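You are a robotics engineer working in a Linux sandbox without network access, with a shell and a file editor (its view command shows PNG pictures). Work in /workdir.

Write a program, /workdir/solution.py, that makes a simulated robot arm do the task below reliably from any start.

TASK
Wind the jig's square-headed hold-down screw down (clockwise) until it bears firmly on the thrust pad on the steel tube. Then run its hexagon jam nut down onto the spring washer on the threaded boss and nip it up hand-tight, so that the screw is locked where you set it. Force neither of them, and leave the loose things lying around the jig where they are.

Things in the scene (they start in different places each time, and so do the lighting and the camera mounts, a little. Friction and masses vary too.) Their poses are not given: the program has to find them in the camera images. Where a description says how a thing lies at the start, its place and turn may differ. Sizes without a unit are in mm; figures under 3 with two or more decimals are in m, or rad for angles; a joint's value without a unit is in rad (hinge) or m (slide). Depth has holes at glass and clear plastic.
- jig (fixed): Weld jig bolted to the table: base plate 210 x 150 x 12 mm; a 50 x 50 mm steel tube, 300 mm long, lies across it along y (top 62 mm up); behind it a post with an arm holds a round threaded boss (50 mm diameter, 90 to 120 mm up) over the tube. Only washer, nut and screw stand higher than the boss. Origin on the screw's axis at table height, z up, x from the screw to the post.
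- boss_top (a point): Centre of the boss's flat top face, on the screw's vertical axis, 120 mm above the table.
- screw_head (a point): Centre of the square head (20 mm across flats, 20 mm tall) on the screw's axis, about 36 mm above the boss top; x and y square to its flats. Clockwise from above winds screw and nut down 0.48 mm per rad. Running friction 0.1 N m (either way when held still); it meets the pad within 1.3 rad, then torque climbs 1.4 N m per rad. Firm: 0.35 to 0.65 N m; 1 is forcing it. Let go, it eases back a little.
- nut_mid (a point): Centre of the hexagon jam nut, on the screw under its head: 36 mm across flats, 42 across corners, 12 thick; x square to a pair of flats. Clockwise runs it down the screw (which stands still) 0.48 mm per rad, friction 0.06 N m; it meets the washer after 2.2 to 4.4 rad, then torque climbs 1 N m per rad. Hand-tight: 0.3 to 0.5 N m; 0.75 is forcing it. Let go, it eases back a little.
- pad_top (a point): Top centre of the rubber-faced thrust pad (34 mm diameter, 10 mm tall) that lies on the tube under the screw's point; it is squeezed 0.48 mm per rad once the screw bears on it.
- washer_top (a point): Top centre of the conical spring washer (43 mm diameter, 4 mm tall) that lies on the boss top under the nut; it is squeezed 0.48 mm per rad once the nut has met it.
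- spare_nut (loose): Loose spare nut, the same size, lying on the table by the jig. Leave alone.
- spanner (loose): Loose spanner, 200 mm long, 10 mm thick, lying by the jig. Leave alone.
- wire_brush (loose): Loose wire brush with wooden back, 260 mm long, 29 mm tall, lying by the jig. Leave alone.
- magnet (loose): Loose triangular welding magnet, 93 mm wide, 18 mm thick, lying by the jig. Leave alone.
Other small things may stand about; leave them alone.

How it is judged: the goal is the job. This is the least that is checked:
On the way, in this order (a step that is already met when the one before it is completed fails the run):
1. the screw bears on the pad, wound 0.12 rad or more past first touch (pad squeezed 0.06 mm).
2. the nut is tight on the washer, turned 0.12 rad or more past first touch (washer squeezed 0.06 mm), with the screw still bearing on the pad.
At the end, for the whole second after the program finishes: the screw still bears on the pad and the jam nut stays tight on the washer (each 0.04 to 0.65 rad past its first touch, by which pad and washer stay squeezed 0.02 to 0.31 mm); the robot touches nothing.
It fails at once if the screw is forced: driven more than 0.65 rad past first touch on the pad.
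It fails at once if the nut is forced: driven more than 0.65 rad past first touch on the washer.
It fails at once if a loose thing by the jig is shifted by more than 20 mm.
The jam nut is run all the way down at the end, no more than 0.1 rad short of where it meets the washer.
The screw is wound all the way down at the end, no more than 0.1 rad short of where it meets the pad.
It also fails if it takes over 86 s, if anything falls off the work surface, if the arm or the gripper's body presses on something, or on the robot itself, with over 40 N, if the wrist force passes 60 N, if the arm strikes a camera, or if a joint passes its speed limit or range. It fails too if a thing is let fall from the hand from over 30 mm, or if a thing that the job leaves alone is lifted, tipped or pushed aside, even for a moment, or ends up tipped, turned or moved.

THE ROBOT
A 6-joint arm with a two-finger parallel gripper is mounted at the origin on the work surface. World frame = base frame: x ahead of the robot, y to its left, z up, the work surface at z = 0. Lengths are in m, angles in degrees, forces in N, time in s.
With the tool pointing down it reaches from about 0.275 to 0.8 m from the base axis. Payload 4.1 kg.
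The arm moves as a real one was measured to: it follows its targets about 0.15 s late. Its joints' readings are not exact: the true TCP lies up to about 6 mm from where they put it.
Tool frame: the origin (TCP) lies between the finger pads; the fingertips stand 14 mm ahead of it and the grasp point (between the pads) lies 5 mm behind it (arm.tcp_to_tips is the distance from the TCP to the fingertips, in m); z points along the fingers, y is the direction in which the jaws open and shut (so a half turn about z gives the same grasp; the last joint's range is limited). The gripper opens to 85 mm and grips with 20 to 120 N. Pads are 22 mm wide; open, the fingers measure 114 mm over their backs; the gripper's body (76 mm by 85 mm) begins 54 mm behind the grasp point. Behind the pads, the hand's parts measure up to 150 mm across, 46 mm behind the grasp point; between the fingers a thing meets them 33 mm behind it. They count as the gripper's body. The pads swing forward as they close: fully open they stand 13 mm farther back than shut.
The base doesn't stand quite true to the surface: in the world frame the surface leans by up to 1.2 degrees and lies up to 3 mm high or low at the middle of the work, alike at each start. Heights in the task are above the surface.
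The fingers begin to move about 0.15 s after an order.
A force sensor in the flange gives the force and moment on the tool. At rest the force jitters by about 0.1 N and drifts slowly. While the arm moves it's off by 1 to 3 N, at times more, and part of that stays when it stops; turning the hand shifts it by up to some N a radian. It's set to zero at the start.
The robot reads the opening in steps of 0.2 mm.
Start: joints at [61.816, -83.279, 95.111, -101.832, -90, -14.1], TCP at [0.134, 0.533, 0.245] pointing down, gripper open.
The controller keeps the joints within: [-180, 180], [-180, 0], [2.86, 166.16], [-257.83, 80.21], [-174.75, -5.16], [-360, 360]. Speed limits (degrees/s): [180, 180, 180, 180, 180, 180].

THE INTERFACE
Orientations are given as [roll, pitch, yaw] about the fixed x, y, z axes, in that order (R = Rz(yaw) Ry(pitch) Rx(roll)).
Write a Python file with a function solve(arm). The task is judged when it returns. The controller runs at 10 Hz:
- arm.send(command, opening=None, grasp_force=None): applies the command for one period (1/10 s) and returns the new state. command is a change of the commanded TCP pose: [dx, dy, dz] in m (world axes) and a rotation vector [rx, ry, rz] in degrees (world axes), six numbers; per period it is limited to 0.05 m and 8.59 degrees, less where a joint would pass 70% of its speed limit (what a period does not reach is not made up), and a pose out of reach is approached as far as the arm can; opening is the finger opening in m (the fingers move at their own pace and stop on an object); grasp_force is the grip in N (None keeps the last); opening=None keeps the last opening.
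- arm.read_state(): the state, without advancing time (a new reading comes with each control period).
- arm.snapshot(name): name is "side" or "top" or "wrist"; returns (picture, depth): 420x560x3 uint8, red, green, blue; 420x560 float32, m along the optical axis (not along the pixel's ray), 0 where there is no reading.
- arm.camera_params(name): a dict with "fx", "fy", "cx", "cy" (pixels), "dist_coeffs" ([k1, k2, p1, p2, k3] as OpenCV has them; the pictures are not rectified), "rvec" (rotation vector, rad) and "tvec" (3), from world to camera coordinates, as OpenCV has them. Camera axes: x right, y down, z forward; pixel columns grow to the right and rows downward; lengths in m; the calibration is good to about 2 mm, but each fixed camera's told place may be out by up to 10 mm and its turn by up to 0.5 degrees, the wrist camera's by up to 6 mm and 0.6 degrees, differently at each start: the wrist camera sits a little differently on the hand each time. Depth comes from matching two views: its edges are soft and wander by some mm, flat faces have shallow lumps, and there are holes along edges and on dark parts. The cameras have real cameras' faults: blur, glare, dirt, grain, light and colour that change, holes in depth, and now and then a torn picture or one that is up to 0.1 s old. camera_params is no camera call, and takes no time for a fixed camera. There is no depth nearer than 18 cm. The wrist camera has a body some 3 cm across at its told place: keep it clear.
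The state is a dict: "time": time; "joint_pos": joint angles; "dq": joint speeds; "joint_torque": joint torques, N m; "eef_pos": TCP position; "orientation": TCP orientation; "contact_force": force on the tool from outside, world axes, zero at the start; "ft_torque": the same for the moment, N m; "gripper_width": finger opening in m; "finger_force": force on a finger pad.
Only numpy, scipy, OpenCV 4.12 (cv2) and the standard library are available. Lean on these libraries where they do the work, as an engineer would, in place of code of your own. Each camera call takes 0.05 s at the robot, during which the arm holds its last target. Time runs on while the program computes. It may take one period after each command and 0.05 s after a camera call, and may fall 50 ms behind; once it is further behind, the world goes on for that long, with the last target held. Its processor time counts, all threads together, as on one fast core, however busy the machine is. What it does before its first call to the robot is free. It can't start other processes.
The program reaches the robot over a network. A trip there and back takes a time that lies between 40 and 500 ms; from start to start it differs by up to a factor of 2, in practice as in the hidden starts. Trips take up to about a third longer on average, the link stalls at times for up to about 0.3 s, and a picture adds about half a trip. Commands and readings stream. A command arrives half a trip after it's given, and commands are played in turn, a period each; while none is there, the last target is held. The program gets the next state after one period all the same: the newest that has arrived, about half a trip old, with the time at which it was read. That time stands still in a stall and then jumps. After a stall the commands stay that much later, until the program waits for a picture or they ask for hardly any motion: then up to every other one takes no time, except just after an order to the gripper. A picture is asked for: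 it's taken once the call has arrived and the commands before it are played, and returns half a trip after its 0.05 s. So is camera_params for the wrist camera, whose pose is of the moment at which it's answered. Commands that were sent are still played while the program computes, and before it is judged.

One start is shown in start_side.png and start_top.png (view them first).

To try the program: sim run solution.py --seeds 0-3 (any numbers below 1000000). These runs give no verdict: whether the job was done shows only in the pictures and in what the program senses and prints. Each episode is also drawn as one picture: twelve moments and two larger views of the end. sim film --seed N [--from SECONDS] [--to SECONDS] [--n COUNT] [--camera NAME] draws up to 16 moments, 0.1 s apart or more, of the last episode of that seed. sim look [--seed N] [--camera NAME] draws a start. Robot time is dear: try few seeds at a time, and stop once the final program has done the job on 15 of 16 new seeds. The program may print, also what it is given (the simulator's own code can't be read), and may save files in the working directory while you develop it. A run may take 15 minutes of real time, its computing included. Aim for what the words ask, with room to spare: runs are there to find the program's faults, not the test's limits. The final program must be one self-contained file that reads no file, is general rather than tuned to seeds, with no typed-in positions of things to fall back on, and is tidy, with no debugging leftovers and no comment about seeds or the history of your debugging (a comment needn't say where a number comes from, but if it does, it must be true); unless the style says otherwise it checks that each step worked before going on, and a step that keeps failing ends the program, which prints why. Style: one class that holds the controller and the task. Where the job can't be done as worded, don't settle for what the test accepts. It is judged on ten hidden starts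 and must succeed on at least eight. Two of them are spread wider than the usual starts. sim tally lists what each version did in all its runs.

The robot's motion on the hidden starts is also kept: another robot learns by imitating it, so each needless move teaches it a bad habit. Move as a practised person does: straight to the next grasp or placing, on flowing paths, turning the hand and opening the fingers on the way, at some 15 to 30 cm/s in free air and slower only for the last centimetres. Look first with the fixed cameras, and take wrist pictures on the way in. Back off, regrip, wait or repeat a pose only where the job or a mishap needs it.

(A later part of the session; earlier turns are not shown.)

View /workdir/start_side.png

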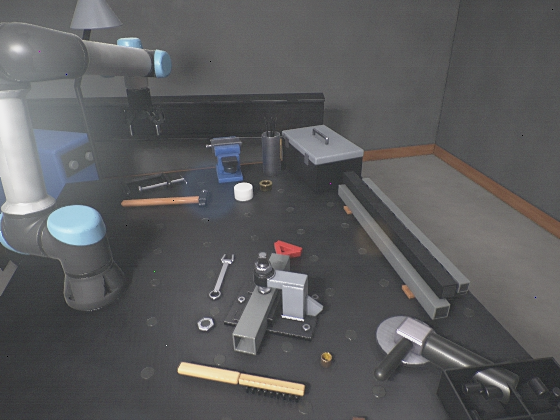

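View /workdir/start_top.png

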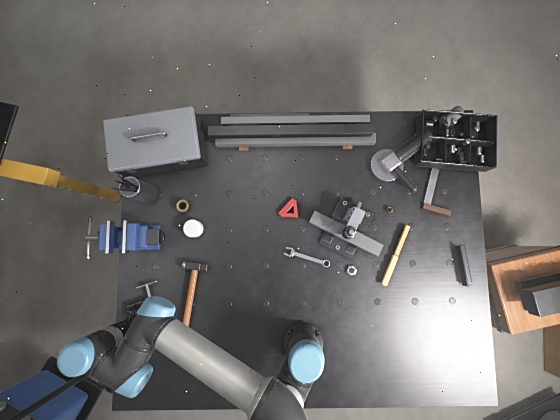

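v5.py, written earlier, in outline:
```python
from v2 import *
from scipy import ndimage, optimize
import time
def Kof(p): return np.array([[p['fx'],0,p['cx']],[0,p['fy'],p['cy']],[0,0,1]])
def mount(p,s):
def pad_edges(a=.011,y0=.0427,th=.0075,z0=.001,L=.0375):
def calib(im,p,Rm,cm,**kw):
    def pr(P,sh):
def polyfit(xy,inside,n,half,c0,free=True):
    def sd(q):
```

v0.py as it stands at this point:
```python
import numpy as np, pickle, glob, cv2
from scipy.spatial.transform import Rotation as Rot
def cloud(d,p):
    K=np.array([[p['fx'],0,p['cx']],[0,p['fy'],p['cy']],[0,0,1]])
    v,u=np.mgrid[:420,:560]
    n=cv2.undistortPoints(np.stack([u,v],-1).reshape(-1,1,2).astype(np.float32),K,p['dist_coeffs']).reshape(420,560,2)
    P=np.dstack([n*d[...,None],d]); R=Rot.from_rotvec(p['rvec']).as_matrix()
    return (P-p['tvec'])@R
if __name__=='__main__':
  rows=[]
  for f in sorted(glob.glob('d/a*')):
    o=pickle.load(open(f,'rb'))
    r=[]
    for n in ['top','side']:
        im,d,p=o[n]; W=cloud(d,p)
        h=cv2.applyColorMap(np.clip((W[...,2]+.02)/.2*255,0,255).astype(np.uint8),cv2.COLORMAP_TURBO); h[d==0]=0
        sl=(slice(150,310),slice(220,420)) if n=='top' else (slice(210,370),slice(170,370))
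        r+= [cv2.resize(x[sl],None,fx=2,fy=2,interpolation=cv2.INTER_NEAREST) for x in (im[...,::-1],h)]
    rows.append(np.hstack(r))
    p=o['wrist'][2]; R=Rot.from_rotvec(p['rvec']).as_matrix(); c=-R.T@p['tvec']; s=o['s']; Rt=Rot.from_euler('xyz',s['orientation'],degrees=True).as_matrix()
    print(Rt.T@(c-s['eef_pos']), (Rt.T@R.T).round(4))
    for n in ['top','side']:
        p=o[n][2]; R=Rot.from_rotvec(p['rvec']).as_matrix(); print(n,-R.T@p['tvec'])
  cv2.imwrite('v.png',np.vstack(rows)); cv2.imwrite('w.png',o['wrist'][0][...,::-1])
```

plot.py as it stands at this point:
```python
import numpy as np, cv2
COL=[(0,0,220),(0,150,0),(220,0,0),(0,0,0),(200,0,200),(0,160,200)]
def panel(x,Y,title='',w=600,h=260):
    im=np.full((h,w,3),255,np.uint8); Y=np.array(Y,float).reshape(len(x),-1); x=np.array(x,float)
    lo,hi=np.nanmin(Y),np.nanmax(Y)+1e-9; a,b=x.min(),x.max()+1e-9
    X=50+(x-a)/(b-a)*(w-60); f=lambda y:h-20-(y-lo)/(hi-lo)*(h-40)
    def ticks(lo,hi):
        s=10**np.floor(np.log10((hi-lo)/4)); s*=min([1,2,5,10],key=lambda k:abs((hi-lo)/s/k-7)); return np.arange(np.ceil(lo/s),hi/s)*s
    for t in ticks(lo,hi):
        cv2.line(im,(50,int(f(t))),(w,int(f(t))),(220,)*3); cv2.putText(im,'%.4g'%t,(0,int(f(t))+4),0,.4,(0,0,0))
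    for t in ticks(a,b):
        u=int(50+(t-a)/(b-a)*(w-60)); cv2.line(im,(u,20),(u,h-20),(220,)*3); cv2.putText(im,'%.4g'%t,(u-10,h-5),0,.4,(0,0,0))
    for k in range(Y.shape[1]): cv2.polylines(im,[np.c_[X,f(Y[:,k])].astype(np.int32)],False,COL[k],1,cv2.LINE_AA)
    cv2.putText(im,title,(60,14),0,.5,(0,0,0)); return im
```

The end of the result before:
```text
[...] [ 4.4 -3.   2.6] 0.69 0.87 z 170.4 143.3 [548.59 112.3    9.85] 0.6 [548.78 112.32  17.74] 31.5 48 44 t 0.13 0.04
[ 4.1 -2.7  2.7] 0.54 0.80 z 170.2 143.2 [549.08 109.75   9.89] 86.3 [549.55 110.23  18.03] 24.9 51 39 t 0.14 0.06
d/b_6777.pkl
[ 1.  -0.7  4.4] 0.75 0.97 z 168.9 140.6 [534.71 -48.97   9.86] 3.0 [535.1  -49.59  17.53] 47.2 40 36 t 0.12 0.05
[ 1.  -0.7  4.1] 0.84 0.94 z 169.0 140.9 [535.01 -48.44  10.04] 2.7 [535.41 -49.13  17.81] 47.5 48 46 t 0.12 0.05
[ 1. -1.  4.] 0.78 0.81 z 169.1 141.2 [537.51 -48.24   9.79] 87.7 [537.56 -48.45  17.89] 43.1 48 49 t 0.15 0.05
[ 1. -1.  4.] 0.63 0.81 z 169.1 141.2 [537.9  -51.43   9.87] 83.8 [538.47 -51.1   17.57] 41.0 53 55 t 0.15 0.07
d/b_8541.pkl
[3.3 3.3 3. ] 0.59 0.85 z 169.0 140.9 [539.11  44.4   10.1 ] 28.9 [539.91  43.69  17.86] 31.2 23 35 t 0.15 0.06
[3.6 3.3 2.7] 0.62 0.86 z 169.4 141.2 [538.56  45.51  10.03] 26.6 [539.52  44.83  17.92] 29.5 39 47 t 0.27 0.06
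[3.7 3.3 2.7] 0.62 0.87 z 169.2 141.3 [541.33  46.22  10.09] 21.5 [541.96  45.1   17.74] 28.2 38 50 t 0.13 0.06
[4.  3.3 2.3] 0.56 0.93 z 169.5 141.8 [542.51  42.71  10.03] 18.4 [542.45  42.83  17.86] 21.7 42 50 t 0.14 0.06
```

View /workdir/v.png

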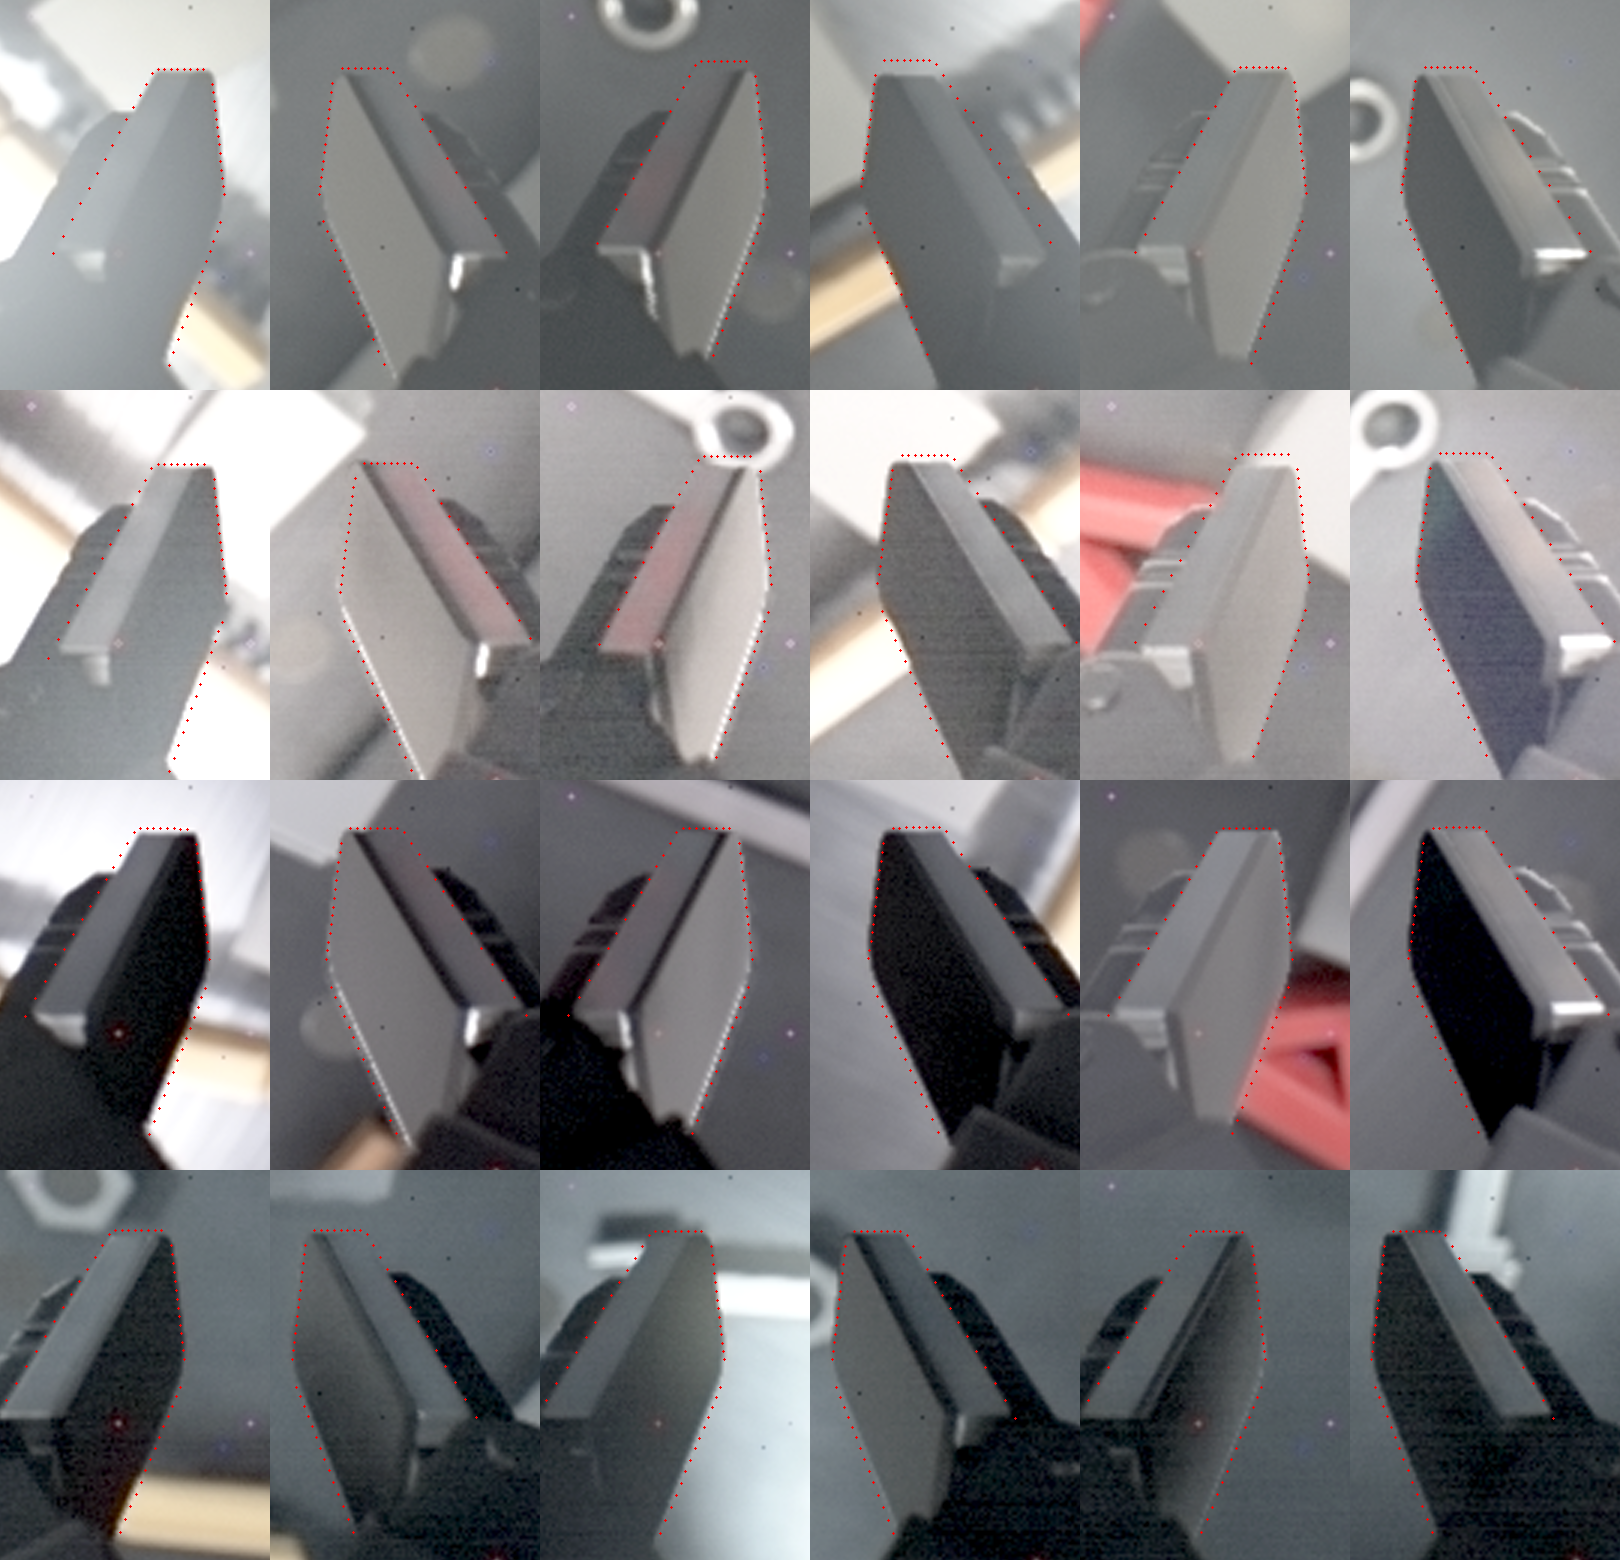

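```bash
cd /workdir; cat > v6.py <<'E'
from v5 import *
np.set_printoptions(precision=2,suppress=True,linewidth=200)
rows=[]
for f in sorted(glob.glob('d/b_*')):
    o=pickle.load(open(f,'rb')); r=[]; print(f, coarse(*o['top'][1:])[3] if 0 else '')
    Rm,cm=mount(o['w0'],o['s0'])
    for i,(im,d,p,s) in enumerate(o['views']):
        W=cloud(d,p)[d>0]; c=s['eef_pos']
        k=(abs(W[:,2]-.067)<.008)&(np.linalg.norm(W[:,:2]-c[:2],axis=1)<.14)&(np.linalg.norm(W[:,:2]-c[:2],axis=1)>.07)
        X=W[k,:2]-W[k,:2].mean(0); e=np.linalg.svd(X,full_matrices=False)[2][0]
        k=(abs(W[:,2]-.005)<.012)&(np.linalg.norm(W[:,:2]-c[:2],axis=1)>.13); T=W[k][::10]; A=np.c_[T[:,:2]-c[:2],np.ones(len(T))]; k=np.ones(len(T),bool)
        for tol in (.006,.003,.002,.002):
            pl=np.linalg.lstsq(A[k],T[k,2],rcond=None)[0]; k=np.abs(A@pl-T[:,2])<tol
        print('%.1f'%(np.degrees(np.arctan2(e[1],e[0]))%180), pl*1e3, s['joint_pos'], mount(p,s)[1]*1e3)
        if i==3: continue
        Rt=Rot.from_euler('xyz',s['orientation'],degrees=True).as_matrix()
        sh=calib(im,p,Rm,cm)[0]; cc=c+Rt@(cm+sh)
        top,nt,q,h,e,e2=fine(d,p,Rt@Rm,cc,np.r_[c[:2],.155])
        R=(Rt@Rm).T; pp=dict(p,rvec=Rot.from_matrix(R).as_rotvec(),tvec=-R@cc)
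        I=cv2.resize((255*(im[...,::-1]/255)**.7).astype(np.uint8),None,fx=4,fy=4,interpolation=cv2.INTER_CUBIC)
        for (x,y,a,hh),n,z in((q,4,top),(h,6,nt)):
            an=a+(np.arange(n)+.5)*2*np.pi/n; rr=hh/np.cos(np.pi/n)
            uv=proj(np.c_[(x+rr*np.cos(an))/1e3,(y+rr*np.sin(an))/1e3,np.full(n,z)],pp)
            cv2.polylines(I,[(uv*4+1.5).round().astype(np.int32)],True,(0,0,255),1,cv2.LINE_AA)
        u,v=(proj([q[0]/1e3,q[1]/1e3,.15],pp)[0]*4).astype(int); r.append(I[v-200:v+200,u-200:u+200])
    rows.append(np.hstack(r))
cv2.imwrite('v.png',np.vstack(rows))
E
OMP_NUM_THREADS=1 python3 v6.py
```

View /workdir/v.png

```text
d/b_4835.pkl 
65.8 [22.12 -0.7   3.16] [ -12.64  -83.15   91.3   -98.15  -90.   -132.64] [  83.96   -2.12 -128.49]
65.3 [22.16 -0.61  3.25] [ -12.64  -81.95   96.64 -104.69  -90.   -132.64] [  83.96   -2.11 -128.5 ]
68.4 [19.75 -7.71  3.39] [ -12.64  -81.95   96.64 -104.69  -90.    -42.65] [  83.96   -2.11 -128.5 ]
70.6 [19.7  -7.69  3.43] [ -12.64  -80.98   99.32 -108.34  -90.    -42.64] [  83.96   -2.11 -128.5 ]
65.5 [13.01 -5.5   3.45] [ -12.64  -81.95   96.64 -104.69  -90.     47.35] [  83.95   -2.12 -128.51]
d/b_6063.pkl 
81.4 [12.41 -8.34  7.  ] [  -2.23  -82.12   90.12  -98.    -90.   -122.23] [  83.96   -2.11 -128.51]
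81.4 [12.33 -8.25  6.92] [  -2.23  -80.93   95.45 -104.52  -90.   -122.23] [  83.96   -2.12 -128.5 ]
82.5 [12.15  3.89  7.05] [  -2.23  -80.93   95.45 -104.52  -90.    -32.23] [  83.96   -2.12 -128.5 ]
83.8 [12.19  3.93  7.03] [  -2.23  -79.98   98.13 -108.15  -90.    -32.23] [  83.96   -2.12 -128.5 ]
81.3 [24.25  4.31  7.04] [  -2.23  -80.93   95.45 -104.52  -90.     57.77] [  83.96   -2.11 -128.51]
d/b_6777.pkl 
94.1 [14.48 -8.53  7.5 ] [ -19.74  -85.54   93.95  -98.41  -90.   -139.74] [  83.96   -2.11 -128.5 ]
94.2 [14.56 -8.47  7.39] [ -19.74  -84.31   99.31 -105.01  -90.   -139.74] [  83.95   -2.11 -128.49]
94.4 [11.63 -1.29  7.42] [ -19.74  -84.3    99.31 -105.01  -90.    -49.74] [  83.96   -2.11 -128.5 ]
94.6 [11.83 -1.21  7.35] [ -19.74  -83.31  102.01 -108.7   -90.    -49.74] [  83.95   -2.1  -128.5 ]
94.0 [19.03  1.45  7.41] [ -19.74  -84.3    99.31 -105.01  -90.     40.26] [  83.96   -2.11 -128.49]
d/b_8541.pkl 
115.8 [17.49 -6.46  6.01] [  -8.01  -85.67   94.09  -98.42  -90.   -128.  ] [  83.97   -2.11 -128.5 ]
116.0 [17.41 -6.46  5.91] [  -8.    -84.43   99.45 -105.02  -90.   -128.01] [  83.95   -2.12 -128.5 ]
115.6 [14.06 -2.22  6.  ] [  -8.    -84.43   99.45 -105.02  -90.    -38.01] [  83.96   -2.11 -128.5 ]
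115.5 [14.01 -2.21  5.93] [  -8.    -83.43  102.15 -108.72  -90.    -38.01] [  83.96   -2.11 -128.49]
115.2 [18.18  1.2   5.9 ] [  -8.    -84.43   99.45 -105.02  -90.     51.99] [  83.96   -2.11 -128.5 ]
```

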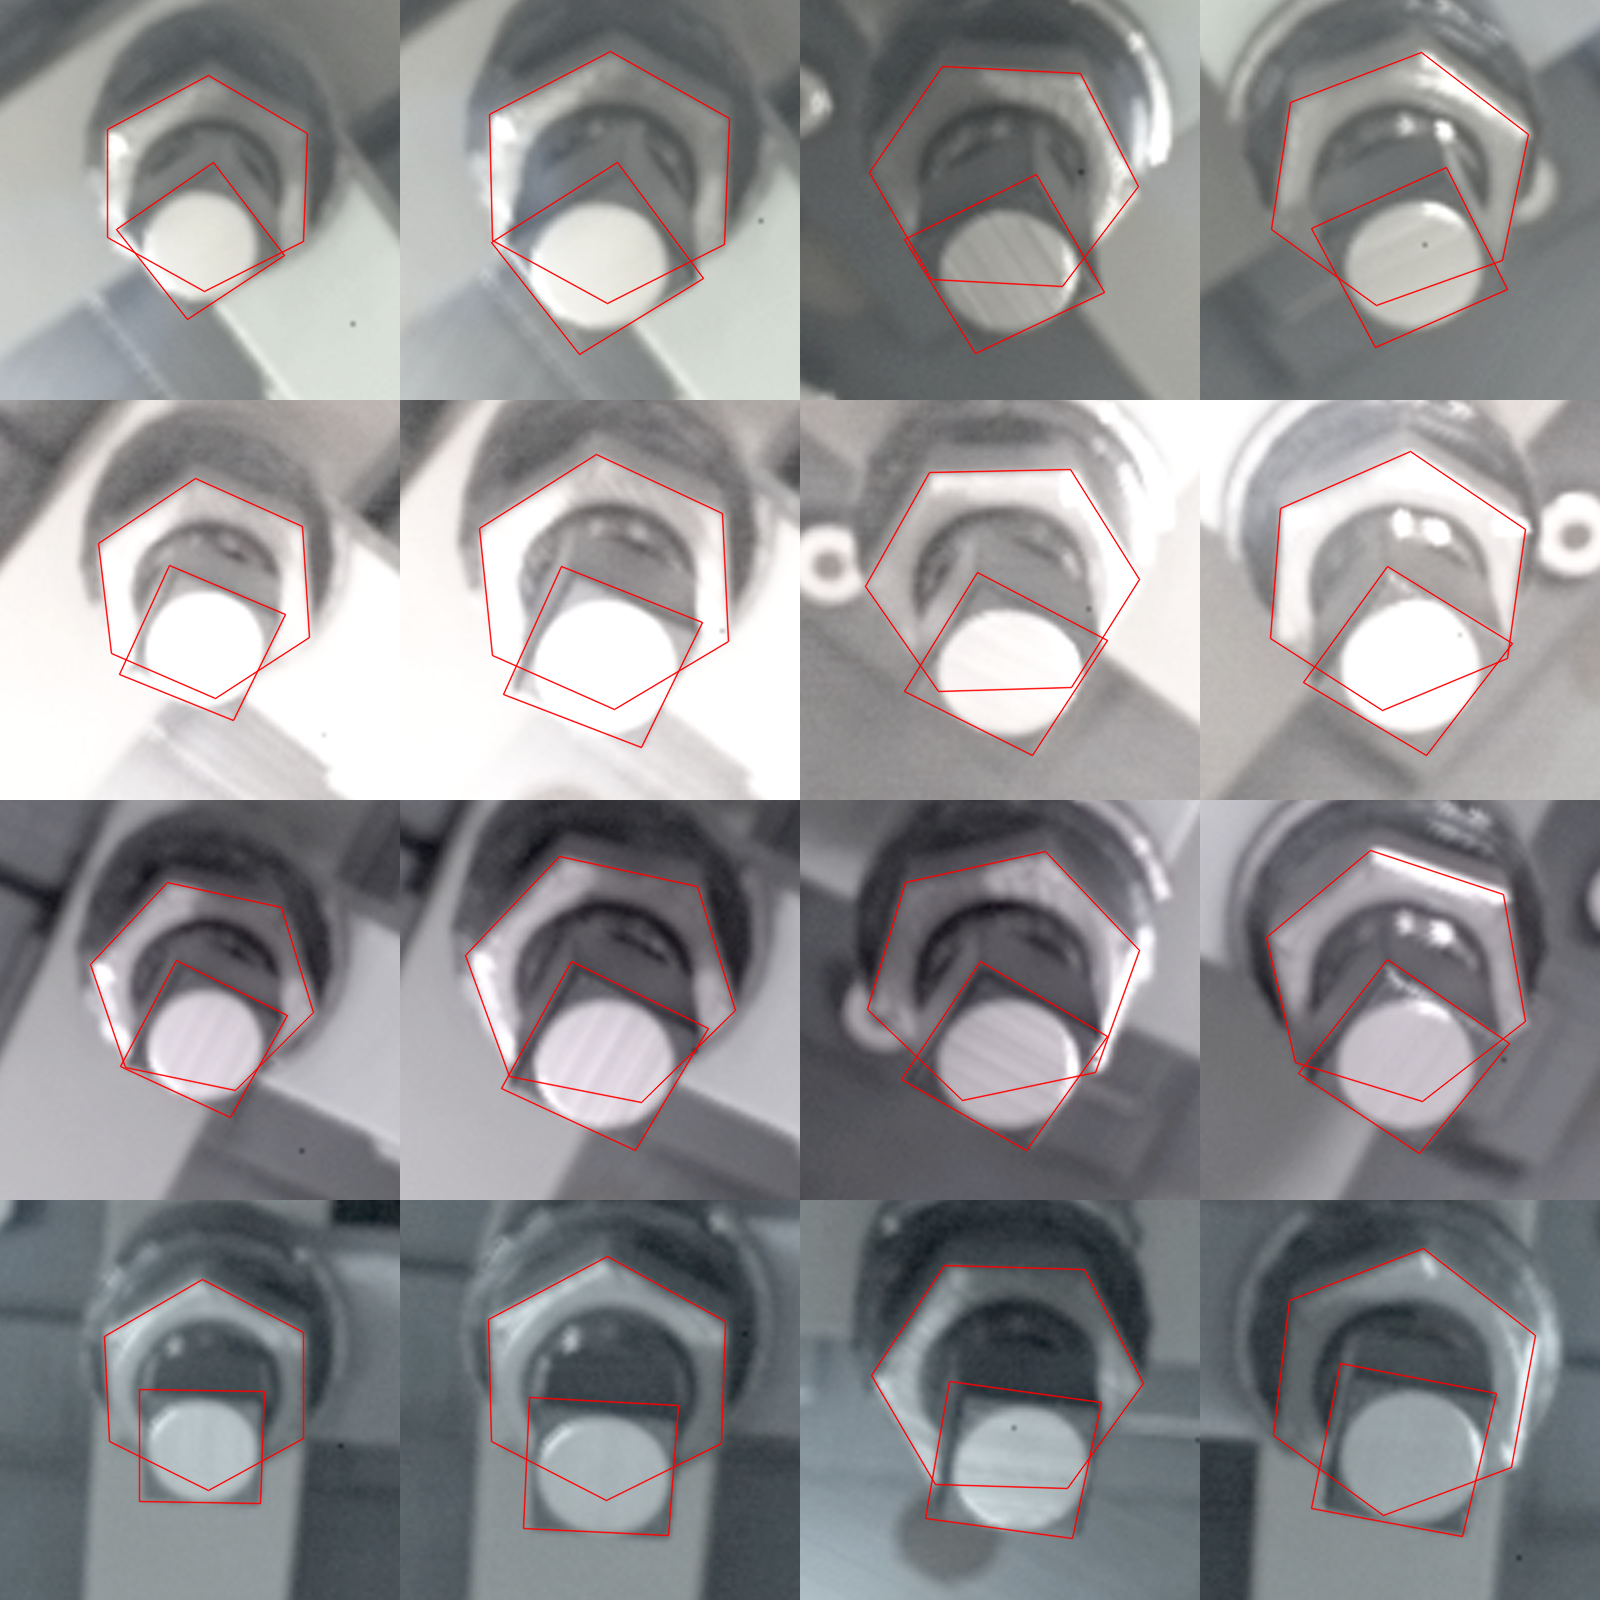

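```bash
cd /workdir; (sed -n '1,8p' v0.py; sed -n '2,/return m,X/p' v1.py; sed -n '2,/return top,nt/p' v5.py; cat <<'E'
def solve(arm):
    np.set_printoptions(precision=3,suppress=True,linewidth=200)
    s=arm.read_state(); P=s['eef_pos'].copy(); yaw=[s['orientation'][2]]
    out={'s0':s,'w0':arm.camera_params('wrist'),'views':[],'log':[]}
    out['start']=arm.snapshot('wrist')
    im,d=arm.snapshot('top'); p=arm.camera_params('top'); out['top']=(im,d,p)
    m,X,Y,a,c,hm,pl=coarse(d,p); tag=['']
    def step(D=(0,0,0),dy=0,**k):
        s=arm.send([*D,0,0,dy],**k); P[:]+=D; yaw[0]+=dy; out['log'].append((P.copy(),yaw[0],s,tag[0])); return s
    def hold(n,**k):
        for i in range(n): s=step(**k)
        return s
    def go(Q,y,v=.25,h=5,**kw):
        n=int(max(np.linalg.norm(Q-P)/v*1.5,abs(y-yaw[0])/50,.5)*10)+1
        t=np.linspace(0,1,n+1); u=np.diff(3*t*t-2*t**3); D=Q-P; dy=y-yaw[0]
        for k in u: step(D*k,dy*k,**kw)
        hold(h)
    Rm,cm=mount(out['w0'],out['s0']); res=[]
    for y in (-40,140):
        go(np.array([c[0],c[1],.23]),y)
        im,d=arm.snapshot('wrist'); s=arm.read_state(); out['views'].append((im,d,out['w0'],s)); p=out['w0']
        if y<0: sh=calib(im,p,Rm,cm)[0]
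        Rt=Rot.from_euler('xyz',s['orientation'],degrees=True).as_matrix()
        res.append(fine(d,p,Rt@Rm,s['eef_pos']+Rt@(cm+sh),np.r_[s['eef_pos'][:2],.155])); print(sh*1e3,res[-1])
    xy=(res[0][3][:2]+res[1][3][:2])/2e3; top,nt,q,h=res[1][:4]
    y=140+(np.degrees(q[2])-8-140+45)%90-45
    tag[0]='touch'; go(np.r_[xy,top+.014+.005],y,opening=.004,h=10); f0=hold(2)['contact_force'][2]
    for i in range(50):
        s=step((0,0,-.0002))
        if s['contact_force'][2]-f0>4: break
    print('touch',s['eef_pos'][2]-top,s['contact_force'][2]-f0); hold(4)
    tag[0]='open'; go(np.r_[xy,top+.025],y,h=0); hold(6,opening=.036)
    go(np.r_[xy,top-.001],y)
    tag[0]='grip'; s=hold(16,opening=0,grasp_force=60); print(s)
    a=np.radians(y); ex=np.array([np.cos(a),np.sin(a),0]); ey=np.array([np.sin(a),-np.cos(a),0])
    tag[0]='probe'
    for e in (ey,ex,np.array([0,0,1.])):
        for sg in (1,-1,-1,1):
            step(e*sg*.0003); hold(5)
    tag[0]='turn'; m0=np.mean([l[2]['ft_torque'][2] for l in out['log'][-6:]])
    for i in range(90):
        s=step((0,0,-.00048*np.radians(1.5)),-1.5)
        if s['ft_torque'][2]-m0>.42 or np.linalg.norm(s['contact_force'])>45: break
    tag[0]='hold'; hold(15); tag[0]='rel'; hold(10,opening=.085)
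    go(np.r_[xy,.23],yaw[0])
    for i in range(3):
        im,d=arm.snapshot('wrist'); s=arm.read_state(); out['views'].append((im,d,out['w0'],s))
        Rt=Rot.from_euler('xyz',s['orientation'],degrees=True).as_matrix()
        r=fine(d,p,Rt@Rm,s['eef_pos']+Rt@(cm+sh),np.r_[s['eef_pos'][:2],.155]); print(s['time'],yaw[0]%90,np.degrees(r[2][2])%90,np.degrees(r[3][2])%60); hold(20)
    print('turned',y-yaw[0],'nut0',np.degrees(h[2])%60,'head0',np.degrees(q[2])%90)
    pickle.dump(out,open('d/c_%d.pkl'%(int(abs(out['top'][2]['tvec'][0])*1e5)),'wb'))
E
) > p2.py; sim run p2.py --seeds 4-5
cat > v7.py <<'E'
from v0 import *
from plot import *
rows=[]
for f in sorted(glob.glob('d/c_*')):
    o=pickle.load(open(f,'rb')); L=[l for l in o['log'] if l[3]]; i=np.arange(len(L))
    R=[Rot.from_euler('xyz',l[2]['orientation'],degrees=True).as_matrix() for l in L]
    w=900
    rows.append(np.vstack([panel(i,[(l[1],l[2]['orientation'][2]) for l in L],'yaw',w),panel(i,[r.T@l[2]['contact_force'] for r,l in zip(R,L)],'F',w),panel(i,[r.T@l[2]['ft_torque'] for r,l in zip(R,L)],'M',w),panel(i,[(l[2]['gripper_width']*1e3,l[2]['finger_force']) for l in L],'w',w),panel(i,[np.clip(r.T@(l[2]['eef_pos']-l[0])*1e3,-1,1) for r,l in zip(R,L)],'dp',w)]))
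cv2.imwrite('x.png',np.hstack(rows))
E
python3 v7.py
```

View /workdir/x.png

```text
seed 4: stopped at 15.72 s: the program stopped with an error, or used up its computing time (15.72 s, 0.33 s of it while the program computed)
  peaks (forces smoothed over 0.04 s; joint_speed as a share of its limit): {'wrist_N': 6.78, 'joint_speed': 0.4}
  printed:
    Traceback (most recent call last):
      File "/workdir/p2.py", line 124, in solve
        tag[0]='open'; go(np.r_[xy,top+.025],y,h=0); hold(6,opening=.036)
                       ~~^^^^^^^^^^^^^^^^^^^^^^^^^^
      File "/workdir/p2.py", line 109, in go
        hold(h)
        ~~~~^^^
      File "/workdir/p2.py", line 104, in hold
        return s
               ^
    UnboundLocalError: cannot access local variable 's' where it is not associated with a value
    [ 0. -1. -5.] (np.float64(0.1719565377506729), np.float64(0.1443978966977953), array([603.258,  -1.109,   0.91 ,   9.772]), array([603.327,  -0.725,   0.888,  17.583]), np.float64(38.67475707820742), np.float64(43.79870118179322))
    [ 0. -1. -5.] (np.float64(0.1720350757012445), np.float64(0.14408306112828698), array([599.917,  -0.67 ,   0.848,   9.963]), array([600.764,  -1.027,   0.796,  17.852]), np.float64(30.963708060749045), np.float64(40.33917536315809))
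    touch 0.013308058147559476 4.296117156753072
seed 5: stopped at 14.98 s: the program stopped with an error, or used up its computing time (14.98 s, 0.28 s of it while the program computed)
  peaks (forces smoothed over 0.04 s; joint_speed as a share of its limit): {'wrist_N': 8.8, 'joint_speed': 0.4}
  printed:
    Traceback (most recent call last):
      File "/workdir/p2.py", line 124, in solve
        tag[0]='open'; go(np.r_[xy,top+.025],y,h=0); hold(6,opening=.036)
                       ~~^^^^^^^^^^^^^^^^^^^^^^^^^^
      File "/workdir/p2.py", line 109, in go
        hold(h)
        ~~~~^^^
      File "/workdir/p2.py", line 104, in hold
        return s
               ^
    UnboundLocalError: cannot access local variable 's' where it is not associated with a value
    [-2.4 -2.3 -1.2] (np.float64(0.1692025468657445), np.float64(0.14213092641919006), array([567.647, -36.394,   0.051,   9.837]), array([567.904, -36.19 ,   0.391,  17.865]), np.float64(53.63898709786696), np.float64(44.08206408559112))
    [-2.4 -2.3 -1.2] (np.float64(0.16923375810344016), np.float64(0.14173318856235245), array([564.159, -34.391,  -0.017,  10.106]), array([564.941, -34.702,   0.289,  18.228]), np.float64(37.141620911560096), np.float64(43.54349642765114))
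    touch 0.015409358287813701 5.070440029783474
seed 4 drawn, picture: /workdir/pics/film_12_4.png
seed 5 drawn, picture: /workdir/pics/film_12_5.png
2 run
Traceback (most recent call last):
  File "/workdir/v7.py", line 9, in <module>
    cv2.imwrite('x.png',np.hstack(rows))
                        ~~~~~~~~~^^^^^^
ValueError: need at least one array to concatenate
```

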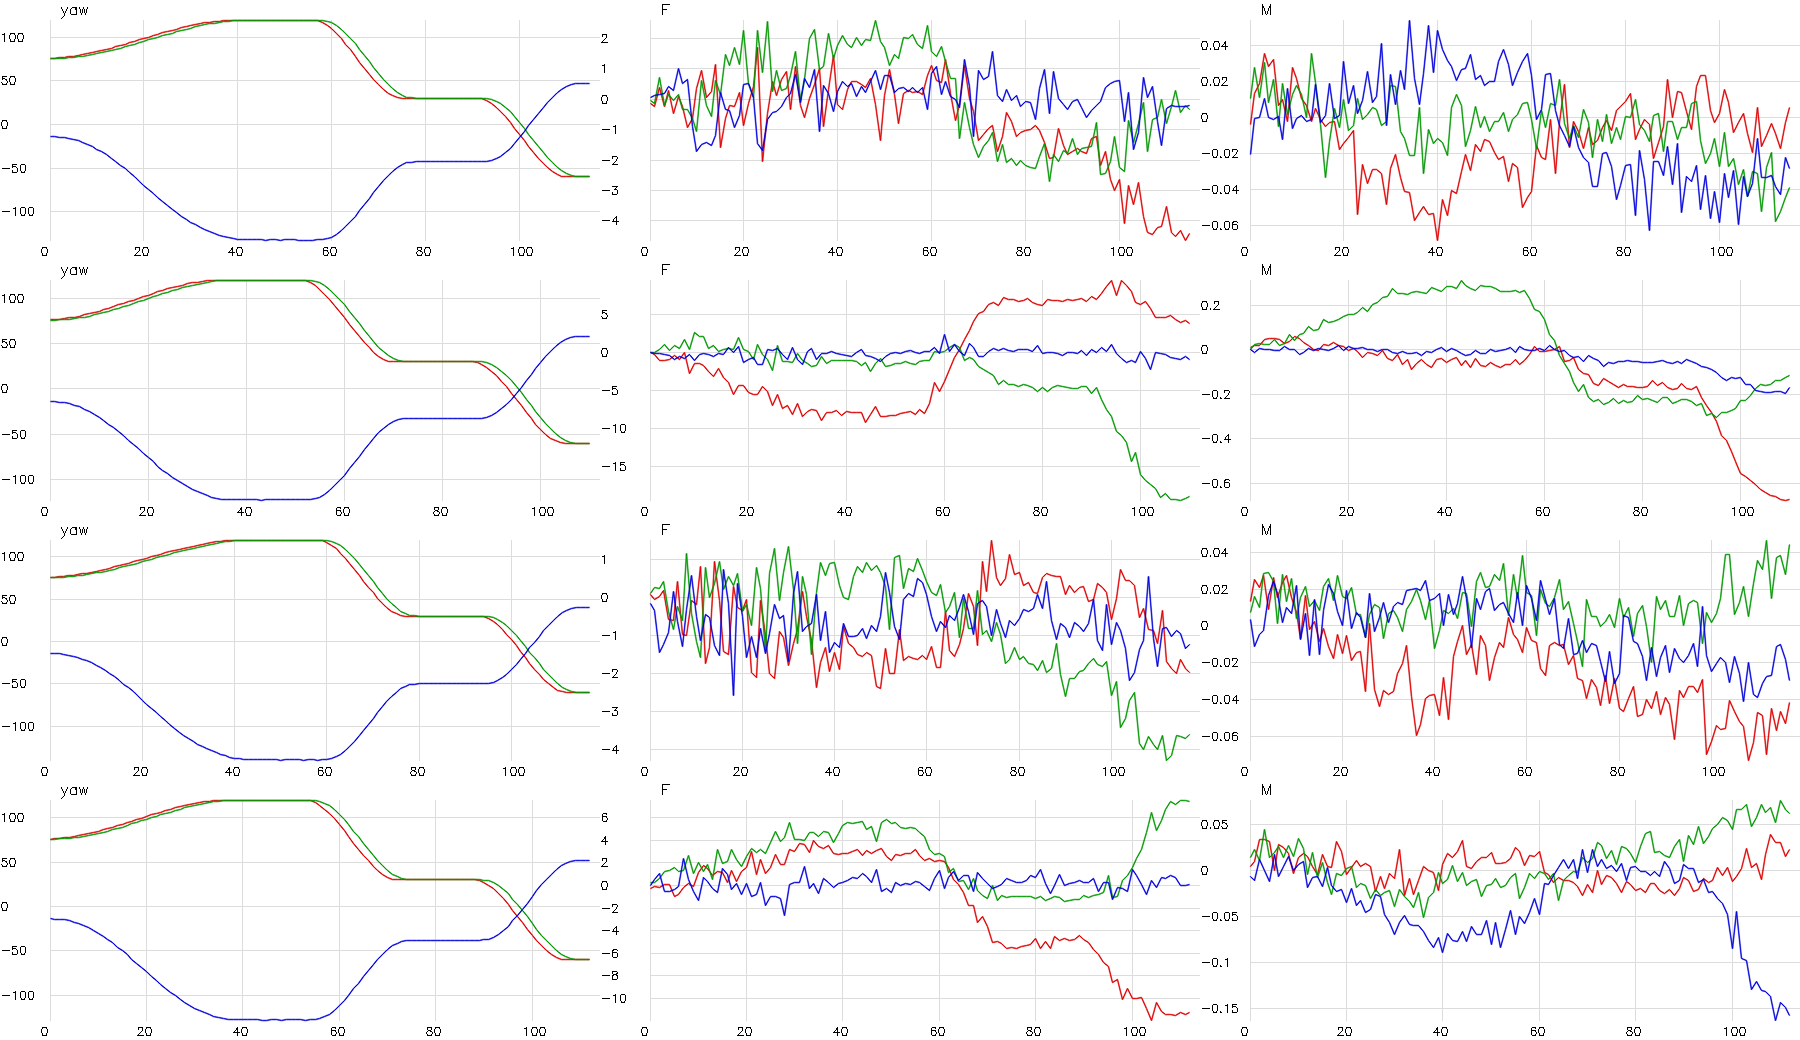

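```bash
cd /workdir; sed -i 's/^        for i in range(n): s=step(\*\*k)/        s=None\n&/' p2.py; sim run p2.py --seeds 4-5; python3 v7.py
```

View /workdir/x.png

```text
seed 4: ran (39.07 s, 0.6 s of it while the program computed)
  peaks (forces smoothed over 0.04 s; joint_speed as a share of its limit): {'wrist_N': 6.78, 'joint_speed': 0.4}
  printed:
    [ 0. -1. -5.] (np.float64(0.1719565377506729), np.float64(0.1443978966977953), array([603.258,  -1.109,   0.91 ,   9.772]), array([603.327,  -0.725,   0.888,  17.583]), np.float64(38.67475707820742), np.float64(43.79870118179322))
    [ 0. -1. -5.] (np.float64(0.1720350757012445), np.float64(0.14408306112828698), array([599.917,  -0.67 ,   0.848,   9.963]), array([600.764,  -1.027,   0.796,  17.852]), np.float64(30.963708060749045), np.float64(40.33917536315809))
    touch 0.013308058147559476 4.296117156753072
    {'time': 19.0, 'joint_pos': array([ -12.94 ,  -73.5  ,   94.405, -110.936,  -89.99 , -143.53 ]), 'dq': array([ 0.083,  0.097, -0.021, -0.049,  0.079,  0.011]), 'joint_torque': array([ -0.286, -33.53 , -20.611,  -2.381,  -0.25 ,  -0.113]), 'eef_pos': array([ 0.602, -0.001,  0.171]), 'orientation': array([179.974,   0.018, 130.59 ]), 'contact_force': array([ 4.163, -1.379,  2.855]), 'ft_torque': array([ 0.148, -0.072, -0.121]), 'finger_force': 62.00990438461304, 'gripper_width': 0.01856}
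    31.2167 21.091346436424885 23.732130088209598 22.744624497030337
    33.45 21.091346436424885 24.706409667943266 24.5871847061468
    35.65 21.091346436424885 25.65826516720719 24.8104804254297
    turned 19.5 nut0 45.60673367007664 head0 48.5913464364249
seed 5: ran (38.92 s, 0.28 s of it while the program computed)
  peaks (forces smoothed over 0.04 s; joint_speed as a share of its limit): {'wrist_N': 8.8, 'joint_speed': 0.4}
  printed:
    [-2.4 -2.3 -1.2] (np.float64(0.1692025468657445), np.float64(0.14213092641919006), array([567.647, -36.394,   0.051,   9.837]), array([567.904, -36.19 ,   0.391,  17.865]), np.float64(53.63898709786696), np.float64(44.08206408559112))
    [-2.4 -2.3 -1.2] (np.float64(0.16923375810344016), np.float64(0.14173318856235245), array([564.159, -34.391,  -0.017,  10.106]), array([564.941, -34.702,   0.289,  18.228]), np.float64(37.141620911560096), np.float64(43.54349642765114))
    touch 0.015409358287813701 5.070440029783474
    {'time': 18.2583, 'joint_pos': array([ -17.229,  -77.841,  100.437, -112.621,  -89.982, -188.272]), 'dq': array([ 0.021,  0.128, -0.029,  0.037,  0.007, -0.059]), 'joint_torque': array([ -0.955, -29.659, -20.395,  -2.502,  -0.426,   0.066]), 'eef_pos': array([ 0.567, -0.035,  0.168]), 'orientation': array([179.986,   0.027, 171.044]), 'contact_force': array([-2.978, -4.666,  3.882]), 'ft_torque': array([ 0.031,  0.426, -0.101]), 'finger_force': 62.42967367172241, 'gripper_width': 0.01856}
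    31.2917 49.53072705210988 58.69029425845508 47.86239505555356
    33.425 49.53072705210988 59.77160914318563 47.55306856111063
    35.5583 49.53072705210988 59.57486922624956 48.45879286094273
    turned 31.49999999999997 nut0 16.56625597663207 head0 89.03072705210987
seed 4 drawn, picture: /workdir/pics/film_14_4.png
seed 5 drawn, picture: /workdir/pics/film_14_5.png
2 run
```

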